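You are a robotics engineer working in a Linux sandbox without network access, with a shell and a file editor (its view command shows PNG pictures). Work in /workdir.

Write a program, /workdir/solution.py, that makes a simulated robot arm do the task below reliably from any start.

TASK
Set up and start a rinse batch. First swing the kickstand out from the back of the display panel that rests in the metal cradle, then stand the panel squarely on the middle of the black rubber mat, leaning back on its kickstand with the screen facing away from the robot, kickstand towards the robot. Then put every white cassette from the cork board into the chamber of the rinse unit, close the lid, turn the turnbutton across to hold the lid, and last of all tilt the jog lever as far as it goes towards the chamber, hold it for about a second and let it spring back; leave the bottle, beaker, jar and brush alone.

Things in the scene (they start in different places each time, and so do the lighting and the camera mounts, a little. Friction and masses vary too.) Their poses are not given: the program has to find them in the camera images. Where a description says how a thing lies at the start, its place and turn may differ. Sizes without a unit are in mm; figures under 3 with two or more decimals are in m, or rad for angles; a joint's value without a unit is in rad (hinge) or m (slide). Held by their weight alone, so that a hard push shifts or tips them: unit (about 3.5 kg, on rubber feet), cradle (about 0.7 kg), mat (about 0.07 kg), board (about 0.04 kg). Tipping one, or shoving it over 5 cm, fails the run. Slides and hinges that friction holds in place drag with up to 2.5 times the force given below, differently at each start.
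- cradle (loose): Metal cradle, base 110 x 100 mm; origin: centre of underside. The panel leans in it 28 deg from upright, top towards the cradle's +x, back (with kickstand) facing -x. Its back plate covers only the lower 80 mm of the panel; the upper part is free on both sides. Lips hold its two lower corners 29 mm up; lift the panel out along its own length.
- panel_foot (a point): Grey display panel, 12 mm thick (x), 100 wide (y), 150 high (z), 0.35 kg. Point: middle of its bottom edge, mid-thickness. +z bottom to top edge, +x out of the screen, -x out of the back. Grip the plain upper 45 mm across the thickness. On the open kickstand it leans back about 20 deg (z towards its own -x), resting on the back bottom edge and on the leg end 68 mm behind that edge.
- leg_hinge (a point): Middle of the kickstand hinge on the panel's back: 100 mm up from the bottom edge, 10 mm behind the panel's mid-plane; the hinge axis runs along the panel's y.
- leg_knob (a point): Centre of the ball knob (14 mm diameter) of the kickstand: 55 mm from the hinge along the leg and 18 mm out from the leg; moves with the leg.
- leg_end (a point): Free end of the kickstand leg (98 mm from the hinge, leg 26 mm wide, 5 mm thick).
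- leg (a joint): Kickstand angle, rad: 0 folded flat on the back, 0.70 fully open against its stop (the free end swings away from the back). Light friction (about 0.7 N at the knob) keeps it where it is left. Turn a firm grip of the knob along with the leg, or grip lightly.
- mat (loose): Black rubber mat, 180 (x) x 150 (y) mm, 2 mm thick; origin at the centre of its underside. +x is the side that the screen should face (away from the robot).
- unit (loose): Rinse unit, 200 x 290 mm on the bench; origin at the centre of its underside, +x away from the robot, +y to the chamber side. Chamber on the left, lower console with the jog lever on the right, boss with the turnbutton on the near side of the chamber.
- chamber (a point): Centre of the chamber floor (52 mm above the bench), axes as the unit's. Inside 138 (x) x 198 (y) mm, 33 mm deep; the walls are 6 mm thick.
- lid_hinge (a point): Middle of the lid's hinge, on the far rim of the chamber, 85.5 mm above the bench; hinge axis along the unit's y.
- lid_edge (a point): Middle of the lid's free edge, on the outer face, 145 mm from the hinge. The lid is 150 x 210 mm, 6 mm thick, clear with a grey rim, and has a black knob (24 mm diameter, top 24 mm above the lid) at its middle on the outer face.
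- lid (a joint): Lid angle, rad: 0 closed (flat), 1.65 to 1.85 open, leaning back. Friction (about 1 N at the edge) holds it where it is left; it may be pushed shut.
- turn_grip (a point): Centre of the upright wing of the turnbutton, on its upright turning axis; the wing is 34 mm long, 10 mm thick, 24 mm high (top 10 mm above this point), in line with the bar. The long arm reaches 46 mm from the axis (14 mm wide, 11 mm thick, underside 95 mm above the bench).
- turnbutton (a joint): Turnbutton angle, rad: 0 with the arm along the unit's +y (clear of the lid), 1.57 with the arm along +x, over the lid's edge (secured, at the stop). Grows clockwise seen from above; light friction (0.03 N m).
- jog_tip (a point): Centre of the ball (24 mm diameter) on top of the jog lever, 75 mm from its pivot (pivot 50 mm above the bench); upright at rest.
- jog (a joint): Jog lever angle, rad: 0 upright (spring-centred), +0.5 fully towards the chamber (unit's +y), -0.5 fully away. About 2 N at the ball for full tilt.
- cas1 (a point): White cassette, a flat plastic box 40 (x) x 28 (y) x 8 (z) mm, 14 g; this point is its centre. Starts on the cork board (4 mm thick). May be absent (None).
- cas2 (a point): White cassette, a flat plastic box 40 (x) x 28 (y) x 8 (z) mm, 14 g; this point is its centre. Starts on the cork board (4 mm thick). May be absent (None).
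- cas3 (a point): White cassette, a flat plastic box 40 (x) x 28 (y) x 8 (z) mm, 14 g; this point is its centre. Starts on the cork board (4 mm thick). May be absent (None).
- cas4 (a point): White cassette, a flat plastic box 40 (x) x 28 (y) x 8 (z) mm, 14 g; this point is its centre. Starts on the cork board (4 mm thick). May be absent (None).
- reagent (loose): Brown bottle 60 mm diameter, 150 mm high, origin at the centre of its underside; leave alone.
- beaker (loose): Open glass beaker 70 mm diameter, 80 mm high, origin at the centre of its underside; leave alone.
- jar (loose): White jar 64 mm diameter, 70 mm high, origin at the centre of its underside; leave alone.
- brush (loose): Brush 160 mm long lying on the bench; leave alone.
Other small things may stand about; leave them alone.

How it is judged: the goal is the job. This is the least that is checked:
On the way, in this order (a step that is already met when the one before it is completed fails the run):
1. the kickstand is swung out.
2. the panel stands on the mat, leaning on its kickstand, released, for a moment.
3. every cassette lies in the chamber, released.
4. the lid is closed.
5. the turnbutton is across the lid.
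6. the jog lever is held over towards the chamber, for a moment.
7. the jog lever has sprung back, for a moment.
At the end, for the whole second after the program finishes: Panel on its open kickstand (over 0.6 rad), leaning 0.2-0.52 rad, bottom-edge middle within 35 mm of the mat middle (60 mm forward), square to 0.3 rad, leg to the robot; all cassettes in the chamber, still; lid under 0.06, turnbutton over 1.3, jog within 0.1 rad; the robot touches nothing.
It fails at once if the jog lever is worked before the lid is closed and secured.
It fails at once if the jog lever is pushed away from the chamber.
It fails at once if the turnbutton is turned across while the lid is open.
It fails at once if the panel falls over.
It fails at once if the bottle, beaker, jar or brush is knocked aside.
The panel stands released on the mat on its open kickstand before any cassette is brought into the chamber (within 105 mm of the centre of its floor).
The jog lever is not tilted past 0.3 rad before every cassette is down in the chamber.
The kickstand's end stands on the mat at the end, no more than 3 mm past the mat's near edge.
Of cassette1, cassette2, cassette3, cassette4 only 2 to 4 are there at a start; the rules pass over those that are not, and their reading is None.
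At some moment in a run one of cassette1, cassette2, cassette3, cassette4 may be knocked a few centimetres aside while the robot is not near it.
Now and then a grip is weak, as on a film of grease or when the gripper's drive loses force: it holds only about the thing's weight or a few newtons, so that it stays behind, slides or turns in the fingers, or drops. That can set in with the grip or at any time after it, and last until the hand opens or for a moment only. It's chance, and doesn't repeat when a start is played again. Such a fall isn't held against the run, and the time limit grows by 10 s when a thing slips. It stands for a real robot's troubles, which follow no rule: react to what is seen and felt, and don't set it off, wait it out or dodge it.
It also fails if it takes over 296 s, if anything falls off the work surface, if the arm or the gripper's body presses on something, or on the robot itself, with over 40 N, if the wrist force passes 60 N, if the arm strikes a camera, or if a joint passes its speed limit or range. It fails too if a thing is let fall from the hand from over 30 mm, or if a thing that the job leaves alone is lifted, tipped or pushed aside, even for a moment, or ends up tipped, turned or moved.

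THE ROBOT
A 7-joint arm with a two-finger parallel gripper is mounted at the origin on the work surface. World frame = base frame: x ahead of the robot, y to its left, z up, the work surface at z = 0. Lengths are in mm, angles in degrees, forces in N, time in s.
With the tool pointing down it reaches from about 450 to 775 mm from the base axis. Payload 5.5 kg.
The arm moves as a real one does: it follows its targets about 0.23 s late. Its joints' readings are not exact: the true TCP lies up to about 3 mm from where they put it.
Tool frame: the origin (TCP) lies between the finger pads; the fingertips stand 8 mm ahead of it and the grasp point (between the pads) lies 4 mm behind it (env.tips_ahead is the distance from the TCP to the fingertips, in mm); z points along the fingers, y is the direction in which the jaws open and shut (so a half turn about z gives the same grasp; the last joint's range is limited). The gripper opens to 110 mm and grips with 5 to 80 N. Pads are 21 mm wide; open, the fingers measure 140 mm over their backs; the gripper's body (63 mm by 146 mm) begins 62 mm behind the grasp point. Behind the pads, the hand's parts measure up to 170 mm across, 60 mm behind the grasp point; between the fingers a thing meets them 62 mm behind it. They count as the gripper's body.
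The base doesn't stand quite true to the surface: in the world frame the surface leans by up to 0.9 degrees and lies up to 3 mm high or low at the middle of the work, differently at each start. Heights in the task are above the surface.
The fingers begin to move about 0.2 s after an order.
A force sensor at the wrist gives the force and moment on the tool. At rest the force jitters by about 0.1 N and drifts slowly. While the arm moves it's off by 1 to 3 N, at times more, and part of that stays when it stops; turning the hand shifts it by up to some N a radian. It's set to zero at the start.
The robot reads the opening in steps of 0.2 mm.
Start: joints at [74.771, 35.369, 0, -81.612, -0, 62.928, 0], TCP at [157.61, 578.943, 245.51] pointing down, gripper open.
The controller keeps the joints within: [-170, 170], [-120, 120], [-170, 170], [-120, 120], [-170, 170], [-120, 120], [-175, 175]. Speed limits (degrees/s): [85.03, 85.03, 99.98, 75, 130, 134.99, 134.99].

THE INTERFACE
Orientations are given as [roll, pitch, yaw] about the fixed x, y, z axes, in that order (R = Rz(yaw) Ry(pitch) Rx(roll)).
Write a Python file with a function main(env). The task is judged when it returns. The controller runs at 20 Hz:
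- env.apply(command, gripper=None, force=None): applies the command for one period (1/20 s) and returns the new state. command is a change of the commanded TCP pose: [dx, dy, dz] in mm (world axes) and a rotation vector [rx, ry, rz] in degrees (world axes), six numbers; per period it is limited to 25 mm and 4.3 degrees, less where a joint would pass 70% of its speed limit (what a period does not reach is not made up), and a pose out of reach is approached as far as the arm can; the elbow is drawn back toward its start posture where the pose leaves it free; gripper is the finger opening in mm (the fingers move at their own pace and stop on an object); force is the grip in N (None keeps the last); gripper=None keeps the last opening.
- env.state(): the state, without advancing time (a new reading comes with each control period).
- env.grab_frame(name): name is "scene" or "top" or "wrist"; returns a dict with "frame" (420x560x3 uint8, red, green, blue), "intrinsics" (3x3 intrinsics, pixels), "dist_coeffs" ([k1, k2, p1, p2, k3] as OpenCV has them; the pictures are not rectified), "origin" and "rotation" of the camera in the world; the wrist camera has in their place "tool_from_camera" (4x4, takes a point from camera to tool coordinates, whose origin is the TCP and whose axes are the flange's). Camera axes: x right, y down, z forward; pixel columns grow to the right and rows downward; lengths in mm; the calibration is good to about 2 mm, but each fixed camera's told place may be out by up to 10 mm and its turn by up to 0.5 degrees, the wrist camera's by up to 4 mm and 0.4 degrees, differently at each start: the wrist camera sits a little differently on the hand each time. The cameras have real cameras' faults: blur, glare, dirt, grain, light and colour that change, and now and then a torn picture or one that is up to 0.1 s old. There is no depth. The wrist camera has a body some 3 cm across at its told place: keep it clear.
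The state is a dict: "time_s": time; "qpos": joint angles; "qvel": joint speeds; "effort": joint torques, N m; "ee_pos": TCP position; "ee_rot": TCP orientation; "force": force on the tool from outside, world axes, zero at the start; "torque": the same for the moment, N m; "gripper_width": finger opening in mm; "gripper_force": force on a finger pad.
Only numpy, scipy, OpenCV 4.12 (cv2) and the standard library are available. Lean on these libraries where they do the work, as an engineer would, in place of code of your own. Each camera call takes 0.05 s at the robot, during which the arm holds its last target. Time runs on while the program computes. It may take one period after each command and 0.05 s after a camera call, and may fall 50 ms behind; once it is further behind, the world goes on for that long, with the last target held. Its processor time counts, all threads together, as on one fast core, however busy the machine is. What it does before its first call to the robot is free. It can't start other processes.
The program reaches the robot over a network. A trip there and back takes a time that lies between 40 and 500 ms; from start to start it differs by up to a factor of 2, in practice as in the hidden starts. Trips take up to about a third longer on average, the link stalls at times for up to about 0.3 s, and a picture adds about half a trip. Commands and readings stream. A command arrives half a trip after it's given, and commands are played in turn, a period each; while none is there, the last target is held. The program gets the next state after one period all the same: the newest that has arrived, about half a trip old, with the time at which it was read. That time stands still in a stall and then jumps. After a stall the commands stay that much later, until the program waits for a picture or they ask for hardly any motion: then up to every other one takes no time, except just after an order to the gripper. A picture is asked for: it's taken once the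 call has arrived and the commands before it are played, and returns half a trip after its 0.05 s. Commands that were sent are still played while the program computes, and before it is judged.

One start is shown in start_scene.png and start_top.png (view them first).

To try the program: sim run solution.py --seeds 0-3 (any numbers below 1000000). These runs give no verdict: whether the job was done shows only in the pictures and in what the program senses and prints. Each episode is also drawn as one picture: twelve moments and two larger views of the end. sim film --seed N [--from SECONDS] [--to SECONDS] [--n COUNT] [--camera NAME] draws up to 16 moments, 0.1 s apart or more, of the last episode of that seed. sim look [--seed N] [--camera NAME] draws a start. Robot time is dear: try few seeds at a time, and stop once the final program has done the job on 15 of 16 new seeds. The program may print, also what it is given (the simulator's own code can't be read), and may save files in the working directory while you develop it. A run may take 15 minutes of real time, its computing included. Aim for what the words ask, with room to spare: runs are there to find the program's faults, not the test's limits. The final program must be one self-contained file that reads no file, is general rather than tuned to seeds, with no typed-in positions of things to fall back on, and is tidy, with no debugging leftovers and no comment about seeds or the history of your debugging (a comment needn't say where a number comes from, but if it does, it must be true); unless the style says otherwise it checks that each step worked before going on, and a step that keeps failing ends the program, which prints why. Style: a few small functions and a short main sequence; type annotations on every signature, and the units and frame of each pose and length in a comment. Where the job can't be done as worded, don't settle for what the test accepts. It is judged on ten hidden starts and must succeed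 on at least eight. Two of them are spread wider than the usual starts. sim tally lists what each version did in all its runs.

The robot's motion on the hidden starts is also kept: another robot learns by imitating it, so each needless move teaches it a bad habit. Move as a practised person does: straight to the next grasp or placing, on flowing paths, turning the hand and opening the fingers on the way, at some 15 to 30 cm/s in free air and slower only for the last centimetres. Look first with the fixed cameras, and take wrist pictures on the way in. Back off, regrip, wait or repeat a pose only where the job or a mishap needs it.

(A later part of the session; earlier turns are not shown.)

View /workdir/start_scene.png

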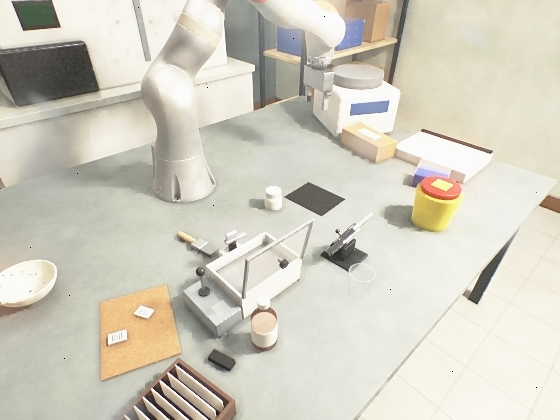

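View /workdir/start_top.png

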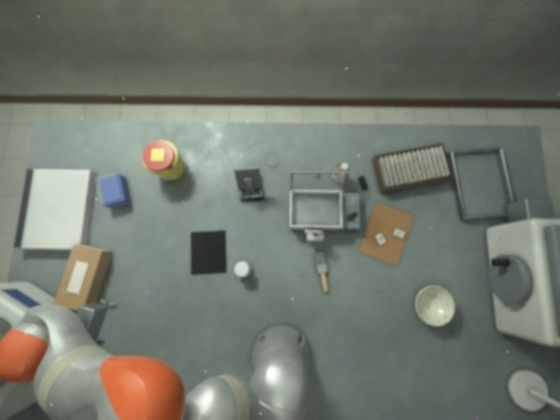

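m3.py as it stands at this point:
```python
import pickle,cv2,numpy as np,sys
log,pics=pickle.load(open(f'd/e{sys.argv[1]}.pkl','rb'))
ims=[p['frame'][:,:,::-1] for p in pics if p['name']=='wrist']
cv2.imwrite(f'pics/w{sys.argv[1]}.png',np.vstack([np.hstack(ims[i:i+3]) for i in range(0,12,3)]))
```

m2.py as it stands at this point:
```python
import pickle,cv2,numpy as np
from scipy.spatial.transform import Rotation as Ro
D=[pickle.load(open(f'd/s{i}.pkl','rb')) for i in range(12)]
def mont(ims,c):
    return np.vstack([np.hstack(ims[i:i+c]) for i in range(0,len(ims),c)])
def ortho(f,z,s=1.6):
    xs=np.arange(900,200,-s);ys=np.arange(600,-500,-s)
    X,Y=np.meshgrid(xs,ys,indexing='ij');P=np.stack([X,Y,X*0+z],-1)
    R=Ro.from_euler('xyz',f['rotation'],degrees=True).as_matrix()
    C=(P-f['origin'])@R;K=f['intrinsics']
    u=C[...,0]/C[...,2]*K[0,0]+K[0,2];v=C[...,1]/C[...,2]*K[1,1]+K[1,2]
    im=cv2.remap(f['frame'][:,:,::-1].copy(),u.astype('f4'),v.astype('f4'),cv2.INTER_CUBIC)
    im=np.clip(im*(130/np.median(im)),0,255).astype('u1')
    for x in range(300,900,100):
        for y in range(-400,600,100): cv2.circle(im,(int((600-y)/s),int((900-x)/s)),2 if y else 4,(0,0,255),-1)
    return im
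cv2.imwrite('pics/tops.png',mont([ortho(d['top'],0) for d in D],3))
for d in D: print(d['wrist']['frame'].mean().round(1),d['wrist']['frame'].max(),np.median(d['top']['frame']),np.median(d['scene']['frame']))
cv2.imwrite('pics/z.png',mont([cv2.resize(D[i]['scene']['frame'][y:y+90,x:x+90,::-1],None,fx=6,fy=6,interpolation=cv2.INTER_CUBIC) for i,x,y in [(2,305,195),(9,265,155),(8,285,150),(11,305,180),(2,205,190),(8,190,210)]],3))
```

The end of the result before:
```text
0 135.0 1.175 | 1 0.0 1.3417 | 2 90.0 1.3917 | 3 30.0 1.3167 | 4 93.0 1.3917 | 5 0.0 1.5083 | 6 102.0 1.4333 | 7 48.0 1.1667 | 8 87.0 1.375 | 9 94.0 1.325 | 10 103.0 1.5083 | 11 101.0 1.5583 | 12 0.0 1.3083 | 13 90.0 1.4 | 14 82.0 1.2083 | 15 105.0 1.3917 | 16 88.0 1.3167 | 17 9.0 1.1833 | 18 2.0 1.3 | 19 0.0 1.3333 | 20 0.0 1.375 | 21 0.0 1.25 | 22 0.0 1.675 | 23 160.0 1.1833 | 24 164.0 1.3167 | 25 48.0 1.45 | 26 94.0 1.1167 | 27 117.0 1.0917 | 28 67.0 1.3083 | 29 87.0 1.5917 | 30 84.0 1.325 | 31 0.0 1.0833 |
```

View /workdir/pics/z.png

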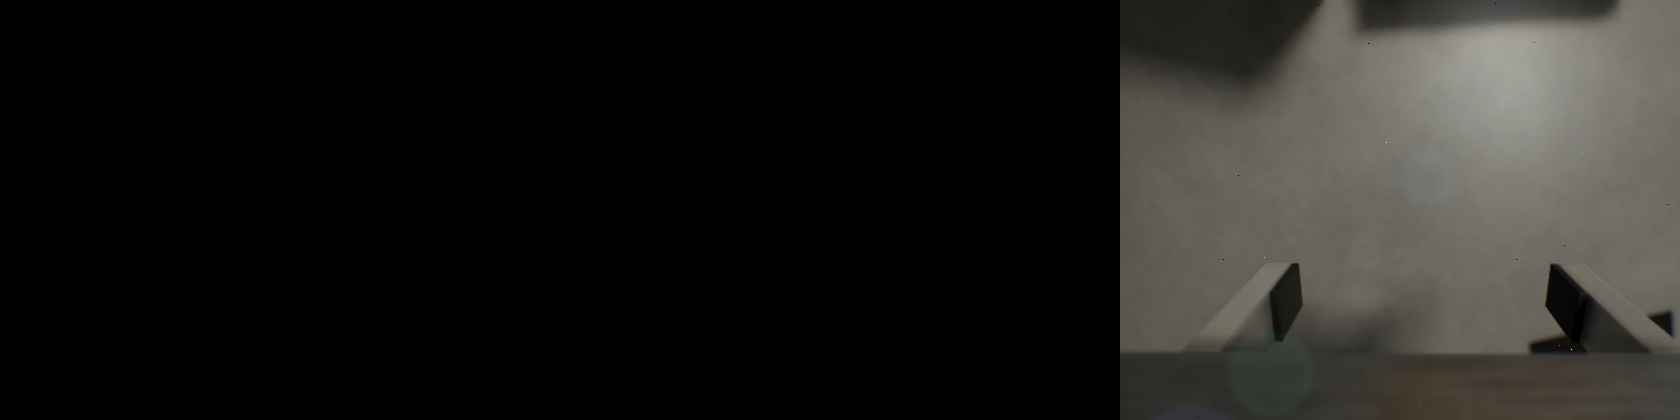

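```bash
cd /workdir; cat > m2.py <<'E'
import pickle,cv2,numpy as np,sys
from scipy.spatial.transform import Rotation as Ro
def mont(ims,c):
    return np.vstack([np.hstack(ims[i:i+c]) for i in range(0,len(ims),c)])
def ortho(f,z,i,s=2.2):
    xs=np.arange(850,200,-s);ys=np.arange(620,-550,-s)
    X,Y=np.meshgrid(xs,ys,indexing='ij');P=np.stack([X,Y,X*0+z],-1)
    R=Ro.from_euler('xyz',f['rotation'],degrees=True).as_matrix()
    C=(P-f['origin'])@R;K=f['intrinsics']
    u=C[...,0]/C[...,2]*K[0,0]+K[0,2];v=C[...,1]/C[...,2]*K[1,1]+K[1,2]
    im=cv2.remap(f['frame'][:,:,::-1].copy(),u.astype('f4'),v.astype('f4'),cv2.INTER_CUBIC)
    im=np.clip(im*(130/np.median(im)),0,255).astype('u1')
    for x in range(300,900,100):
        for y in range(-400,600,100): cv2.circle(im,(int((620-y)/s),int((850-x)/s)),1 if y else 3,(0,0,255),-1)
    cv2.putText(im,str(i),(5,290),0,1,(0,255,255),2)
    return im
cv2.imwrite('pics/tops.png',mont([ortho(pickle.load(open(f'd/s{i}.pkl','rb'))['top'],0,i) for i in [2,3,6,7]+list(range(12,32))],4))
d=pickle.load(open('d/s0.pkl','rb'))
for i in (0,5,8,20):
  d=pickle.load(open(f'd/s{i}.pkl','rb'))
  for n in ('top','scene'):
    F=[d[n]['frame']]+[f for k,f in d['more'] if k==n]
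    print(i,n,[f.mean().round(1) for f in F],[(f.astype(float)-F[0]).std().round(1) for f in F[1:]],[np.round(cv2.phaseCorrelate(F[0].mean(2),f.mean(2))[0],2) for f in F[1:]])
E
python3 m2.py
```

View /workdir/pics/tops.png

```text
0 top [np.float64(117.4), np.float64(117.4), np.float64(117.4), np.float64(117.4)] [np.float64(1.5), np.float64(1.5), np.float64(1.5)] [array([ 0., -0.]), array([-0.  , -0.01]), array([ 0.  , -0.01])]
0 scene [np.float64(147.1), np.float64(146.2), np.float64(146.0), np.float64(146.8)] [np.float64(16.4), np.float64(18.4), np.float64(13.2)] [array([0.02, 0.02]), array([0.01, 0.03]), array([0.  , 0.02])]
5 top [np.float64(118.0), np.float64(116.1), np.float64(115.2), np.float64(115.9)] [np.float64(1.6), np.float64(1.7), np.float64(1.6)] [array([ 0.01, -0.  ]), array([0., 0.]), array([-0.,  0.])]
5 scene [np.float64(141.4), np.float64(141.3), np.float64(141.1), np.float64(141.3)] [np.float64(12.9), np.float64(12.6), np.float64(12.8)] [array([0., 0.]), array([ 0., -0.]), array([0.02, 0.  ])]
8 top [np.float64(35.9), np.float64(36.4), np.float64(33.1), np.float64(37.4)] [np.float64(4.1), np.float64(4.5), np.float64(2.7)] [array([ 0., -0.]), array([-0.  ,  0.01]), array([0.01, 0.01])]
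8 scene [np.float64(182.5), np.float64(182.5), np.float64(182.5), np.float64(182.5)] [np.float64(0.5), np.float64(0.5), np.float64(0.5)] [array([-0., -0.]), array([-0., -0.]), array([-0.,  0.])]
20 top [np.float64(106.9), np.float64(103.7), np.float64(104.4), np.float64(108.0)] [np.float64(23.2), np.float64(24.1), np.float64(32.7)] [array([-0.01, -0.01]), array([-0.01, -0.01]), array([-0.01, -0.  ])]
20 scene [np.float64(136.7), np.float64(136.7), np.float64(136.7), np.float64(136.7)] [np.float64(1.0), np.float64(1.0), np.float64(1.0)] [array([-0.  ,  0.01]), array([-0.  ,  0.01]), array([-0.  ,  0.01])]
```

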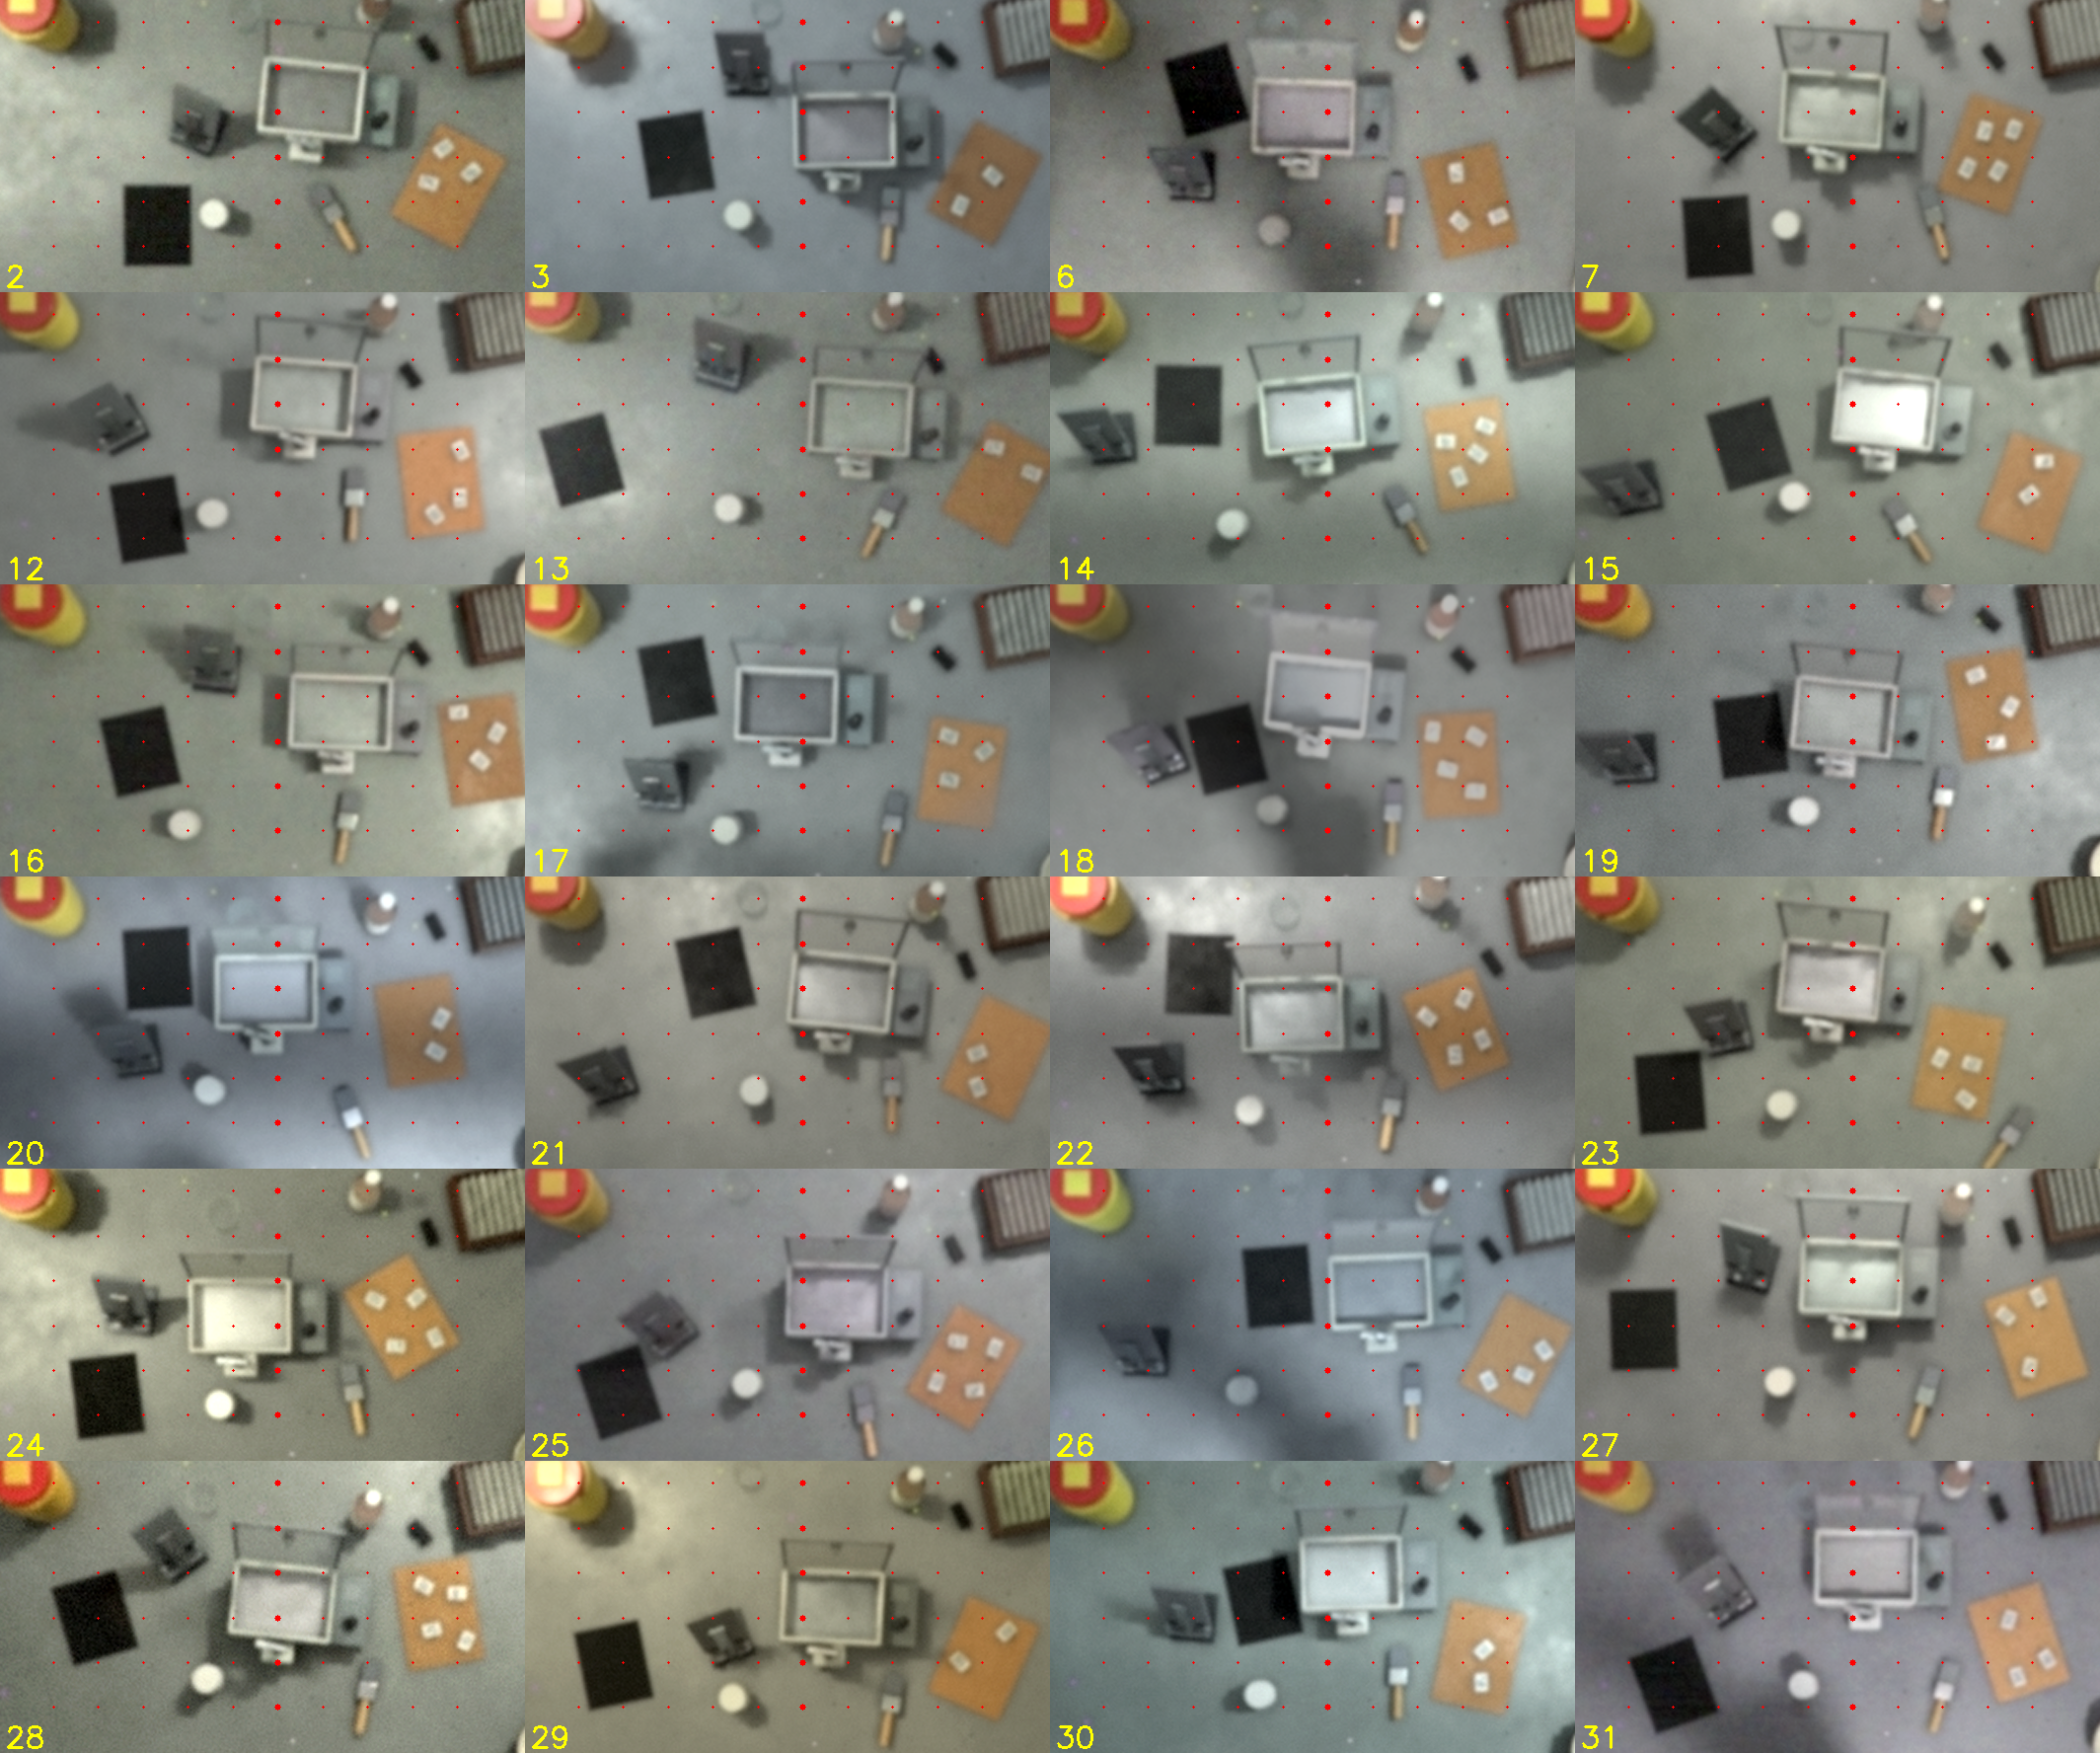

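```bash
cd /workdir; cat > mo.py <<'E'
import numpy as np, pickle
from scipy.spatial.transform import Rotation
DOWN=np.diag([-1.,1,-1])
PERIOD=.05
JOINT_SPEED=np.array([85,85,100,75,130,135,135.])
def rotation(pose):
    pose=np.asarray(pose,float)
    tilt=Rotation.from_rotvec(pose[...,3:6]*[1,1,0],degrees=True)
    return (tilt*Rotation.from_rotvec(pose[...,3:6]*[0,0,1],degrees=True)).as_matrix()@DOWN
def joints(poses):
    R=rotation(poses); w=poses[:,:3]-275.5*R[:,:,2]-[0,0,360]
    d=np.linalg.norm(w,axis=1)
    bend=np.arccos(np.clip((d*d-420**2-400**2)/(2*420*400),-1,1))
    q1=np.arctan2(w[:,1],w[:,0]); q2=np.arccos(w[:,2]/d)-np.arctan2(400*np.sin(bend),420+400*np.cos(bend))
    fore=Rotation.from_euler('ZY',np.c_[q1,q2+bend])
    hand=(fore.inv()*Rotation.from_matrix(R)).as_euler('ZYZ')
    return np.degrees(np.c_[q1,q2,0*q1,-bend,hand])
class Arm:
    def __init__(s,env):
        s.env=env; s.state=env.state(); s.log=[]
        s.pose=np.r_[s.state['ee_pos'],0,0,(s.state['ee_rot'][2]+360)%360-180]
        s.R=Rotation.from_euler('xyz',s.state['ee_rot'],degrees=True).as_matrix()
    def step(s,p,g=None,f=None):
        R=rotation(p)
        s.state=s.env.apply(np.r_[p[:3]-s.pose[:3],Rotation.from_matrix(R@s.R.T).as_rotvec(degrees=True)],g,f)
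        s.pose,s.R=p.copy(),R; s.log.append((p.copy(),s.state))
    def go(s,p,v=250,g=None,stop=None):
        p=np.array(p,float); P=np.linspace(s.pose,p,40); 
        ds=np.linalg.norm((P[1]-P[0])*[1,1,1,3.5,3.5,3.5])+1e-6
        dq=np.abs(np.diff(np.unwrap(joints(P),period=360,axis=0),axis=0))
        V=np.minimum(v,(0.58*JOINT_SPEED*ds/(dq+1e-9)).min(1)); V=np.r_[0,np.minimum(V[1:],V[:-1]),0]
        for i in range(1,40): V[i]=min(V[i],np.sqrt(V[i-1]**2+1400*ds))
        for i in range(38,-1,-1): V[i]=min(V[i],np.sqrt(V[i+1]**2+1400*ds))
        t=np.r_[0,np.cumsum(2*ds/(V[1:]+V[:-1]))]
        for tt in np.arange(PERIOD,t[-1]+PERIOD,PERIOD):
            s.step(np.array([np.interp(tt,t,P[:,k]) for k in range(6)]),g)
            if stop and stop(s.state): return True
    def hold(s,n,g=None):
        for i in range(n): s.step(s.pose,g)
E
cat > ex2.py <<'E'
def main(env):
    a=Arm(env); pics=[]
    def snap():
        a.hold(12); d={n:env.grab_frame(n) for n in ('wrist','scene','top')}; d['state']=env.state(); pics.append(d); print((d['state']['ee_pos']-a.pose[:3]).round(2),d['state']['qpos'].round(),joints(a.pose[None]).round())
        pickle.dump((a.log,pics),open(OUT,'wb'))
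    snap()
    cx,cy,cw,ux,uy,bx,by,mx,my=CFG
    c,s_=np.cos(np.radians(cw)),np.sin(np.radians(cw))
    def C(x,y,z,t,psi=0): return [cx+c*x-s_*y,cy+s_*x+c*y,z,-s_*t,c*t,cw+psi]
    a.go(C(-60,0,240,0));snap()
    a.go(C(-90,0,150,-20));snap()
    a.go(C(-90,0,200,-10));a.go(C(0,30,190,0,90));snap()
    a.go(C(0,-30,190,0,-90));snap()
    a.go([ux-60,uy+60,290,0,0,0]);snap()
    a.go([ux-100,uy+40,190,0,0,0]);snap()
    a.go([ux-60,uy-100,180,0,0,-80],g=60);snap()
    a.go([bx,by,200,0,0,-30]);snap()
    a.go([bx+20,by,80,0,0,-30],g=30);snap()
    a.go([bx,by,300,0,0,-30]);a.go([mx,my,300,0,0,0],g=0);a.go([mx,my,60,0,0,0]);snap()
    a.go([mx,my,20,0,0,0]);a.hold(10);f0=a.state['force'];n=len(a.log)
    a.go([mx,my,0,0,0,0],4,stop=lambda s:s['force'][2]-f0[2]>4);a.hold(12)
    a.go(a.pose+[0,0,10,0,0,0],20)
    for p,s in a.log[-36:]: print(round(s['time_s'],2),p[2].round(2),s['ee_pos'][2].round(2),(s['force']-f0).round(1))
    snap()
E
(cat mo.py ex2.py; echo "CFG=(545,320,-5,520,30,520,-280,350,380);OUT='d/e24.pkl'") > t.py; sim run t.py --seeds 24
cat > m3.py <<'E'
import pickle,cv2,numpy as np,sys
log,pics=pickle.load(open(f'd/e{sys.argv[1]}.pkl','rb'))
for n in ('wrist','scene','top'):
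  ims=[p[n]['frame'][:,:,::-1] for p in pics]; ims+=[ims[0]*0]*(12-len(ims))
  cv2.imwrite(f'pics/{n}.png',np.vstack([np.hstack(ims[i:i+3]) for i in range(0,12,3)]))
E
python3 m3.py 24
```

View /workdir/pics/wrist.png

View /workdir/pics/scene.png

View /workdir/pics/top.png

```text
seed 24: ran (39.54 s)
  peaks (forces smoothed over 0.04 s; joint_speed as a share of its limit): {'wrist_N': 55.24, 'joint_speed': 0.51}
  printed:
    [-0.01 -0.01 -0.  ] [ 75.  35.  -0. -82.   0.  63.  -0.] [[ 75.  35.   0. -82.   0.  63.   0.]]
    [ 0.   -0.03  0.01] [ 42.  34. -12. -85.   8.  61.  33.] [[ 34.  34.   0. -85.   0.  61.  39.]]
    [-0.02 -0.03 -0.01] [  58.   35.  -19. -106.   -9.   28.   55.] [[  43.   33.    0. -106.  -30.   31.   72.]]
    [-0.01  0.    0.02] [ 27.  46.   9. -73.  -8.  62. -48.] [[ 33.  45.   0. -73.   0.  62. -52.]]
    [-0.02 -0.01 -0.  ] [ 39.  42. -17. -81.  13.  59. 114.] [[ 28.  41.   0. -81.   0.  58. 123.]]
    [ 0.01 -0.03  0.01] [   9.   17.    2. -103.   -1.   61.   12.] [[  11.   17.    0. -103.    0.   61.   11.]]
    [-0.02 -0.02  0.01] [   8.   21.    1. -115.   -1.   44.   10.] [[   9.   21.    0. -115.   -0.   44.    9.]]
    [-0.03 -0.02 -0.02] [   3.   26.  -14. -109.    9.   45.   64.] [[  -9.   26.   -0. -109.   -0.   45.   71.]]
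    [-0.01 -0.08  0.02] [-28.  37.  -1. -86.   1.  57.   1.] [[-28.  37.  -0. -86.   0.  57.   2.]]
    [-0.03 -0.03 -0.01] [-27.  50.  -0. -84.   0.  46.   2.] [[-27.  50.  -0. -84.   0.  46.   3.]]
    [-0.03 -0.02 -0.01] [  43.   44.    6. -102.   -7.   35.   53.] [[  47.   44.    0. -102.    0.   35.   47.]]
    35.39 14.31 15.47 [-0.1  0.  -0. ]
    35.43 14.11 15.31 [-0.1 -0.1  0.1]
    35.48 13.91 15.14 [-0.2 -0.1 -0.2]
    35.53 13.71 14.9 [-0.1 -0.3  0.2]
    35.59 13.51 14.66 [-0.1 -0.1  0.2]
    35.63 13.31 14.48 [-0.  -0.2  0.2]
    35.68 13.11 14.3 [-0.1 -0.   0. ]
    35.74 12.91 14.1 [ 0.1 -0.1  0.4]
    35.78 12.71 13.89 [-0.  -0.1  0.3]
    35.83 12.51 13.71 [-0.  -0.2  0.2]
    35.89 12.31 13.46 [-0.1 -0.2  0.4]
    35.93 12.11 13.28 [-0.  -0.2  0.7]
    35.99 11.91 13.11 [-1.6 -1.8 10.3]
    36.03 11.91 13.04 [-2.9 -3.4 17.1]
    36.08 11.91 12.99 [-4.4 -4.9 25.6]
    36.13 11.91 12.92 [-5.8 -6.6 33.8]
    36.18 11.91 12.88 [-7. -8. 40.]
    36.23 11.91 12.88 [-7.9 -8.9 44.5]
    36.27 11.91 12.82 [-8.4 -9.5 47.1]
    36.34 11.91 12.82 [ -8.9 -10.   49.8]
    36.39 11.91 12.82 [ -9.3 -10.4  51.1]
    36.43 11.91 12.8 [ -9.5 -10.6  51.9]
    36.48 11.91 12.8 [ -9.5 -10.6  52.4]
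    36.53 11.91 12.82 [ -9.8 -10.8  53. ]
    36.58 11.91 12.82 [ -9.6 -10.8  53.1]
    36.63 12.62 12.78 [ -9.7 -10.8  53.3]
    36.69 13.62 12.79 [ -9.7 -10.9  53.4]
    36.73 14.62 12.8 [ -9.6 -10.8  52.6]
    36.79 15.62 12.86 [-8.2 -9.3 42.9]
    36.83 16.62 12.95 [-6.3 -7.3 31.9]
    36.89 17.62 13.18 [-1.6 -2.   4.9]
    36.9 18.62 13.24 [-1.2 -1.3  2.4]
    36.98 19.62 14.12 [ 0.1 -0.3  0.1]
    37.04 20.62 15.02 [ 0.3 -0.1  0.1]
    37.08 21.62 15.67 [ 0.3 -0.   0.2]
    37.14 21.91 16.63 [ 0.4 -0.5  0.3]
    [-0.03 -0.03 -0.01] [  47.   48.    1. -101.   -2.   31.   49.] [[  47.   48.    0. -101.    0.   31.   47.]]
seed 24 drawn, picture: /workdir/pics/film_47_24.png
1 run
```

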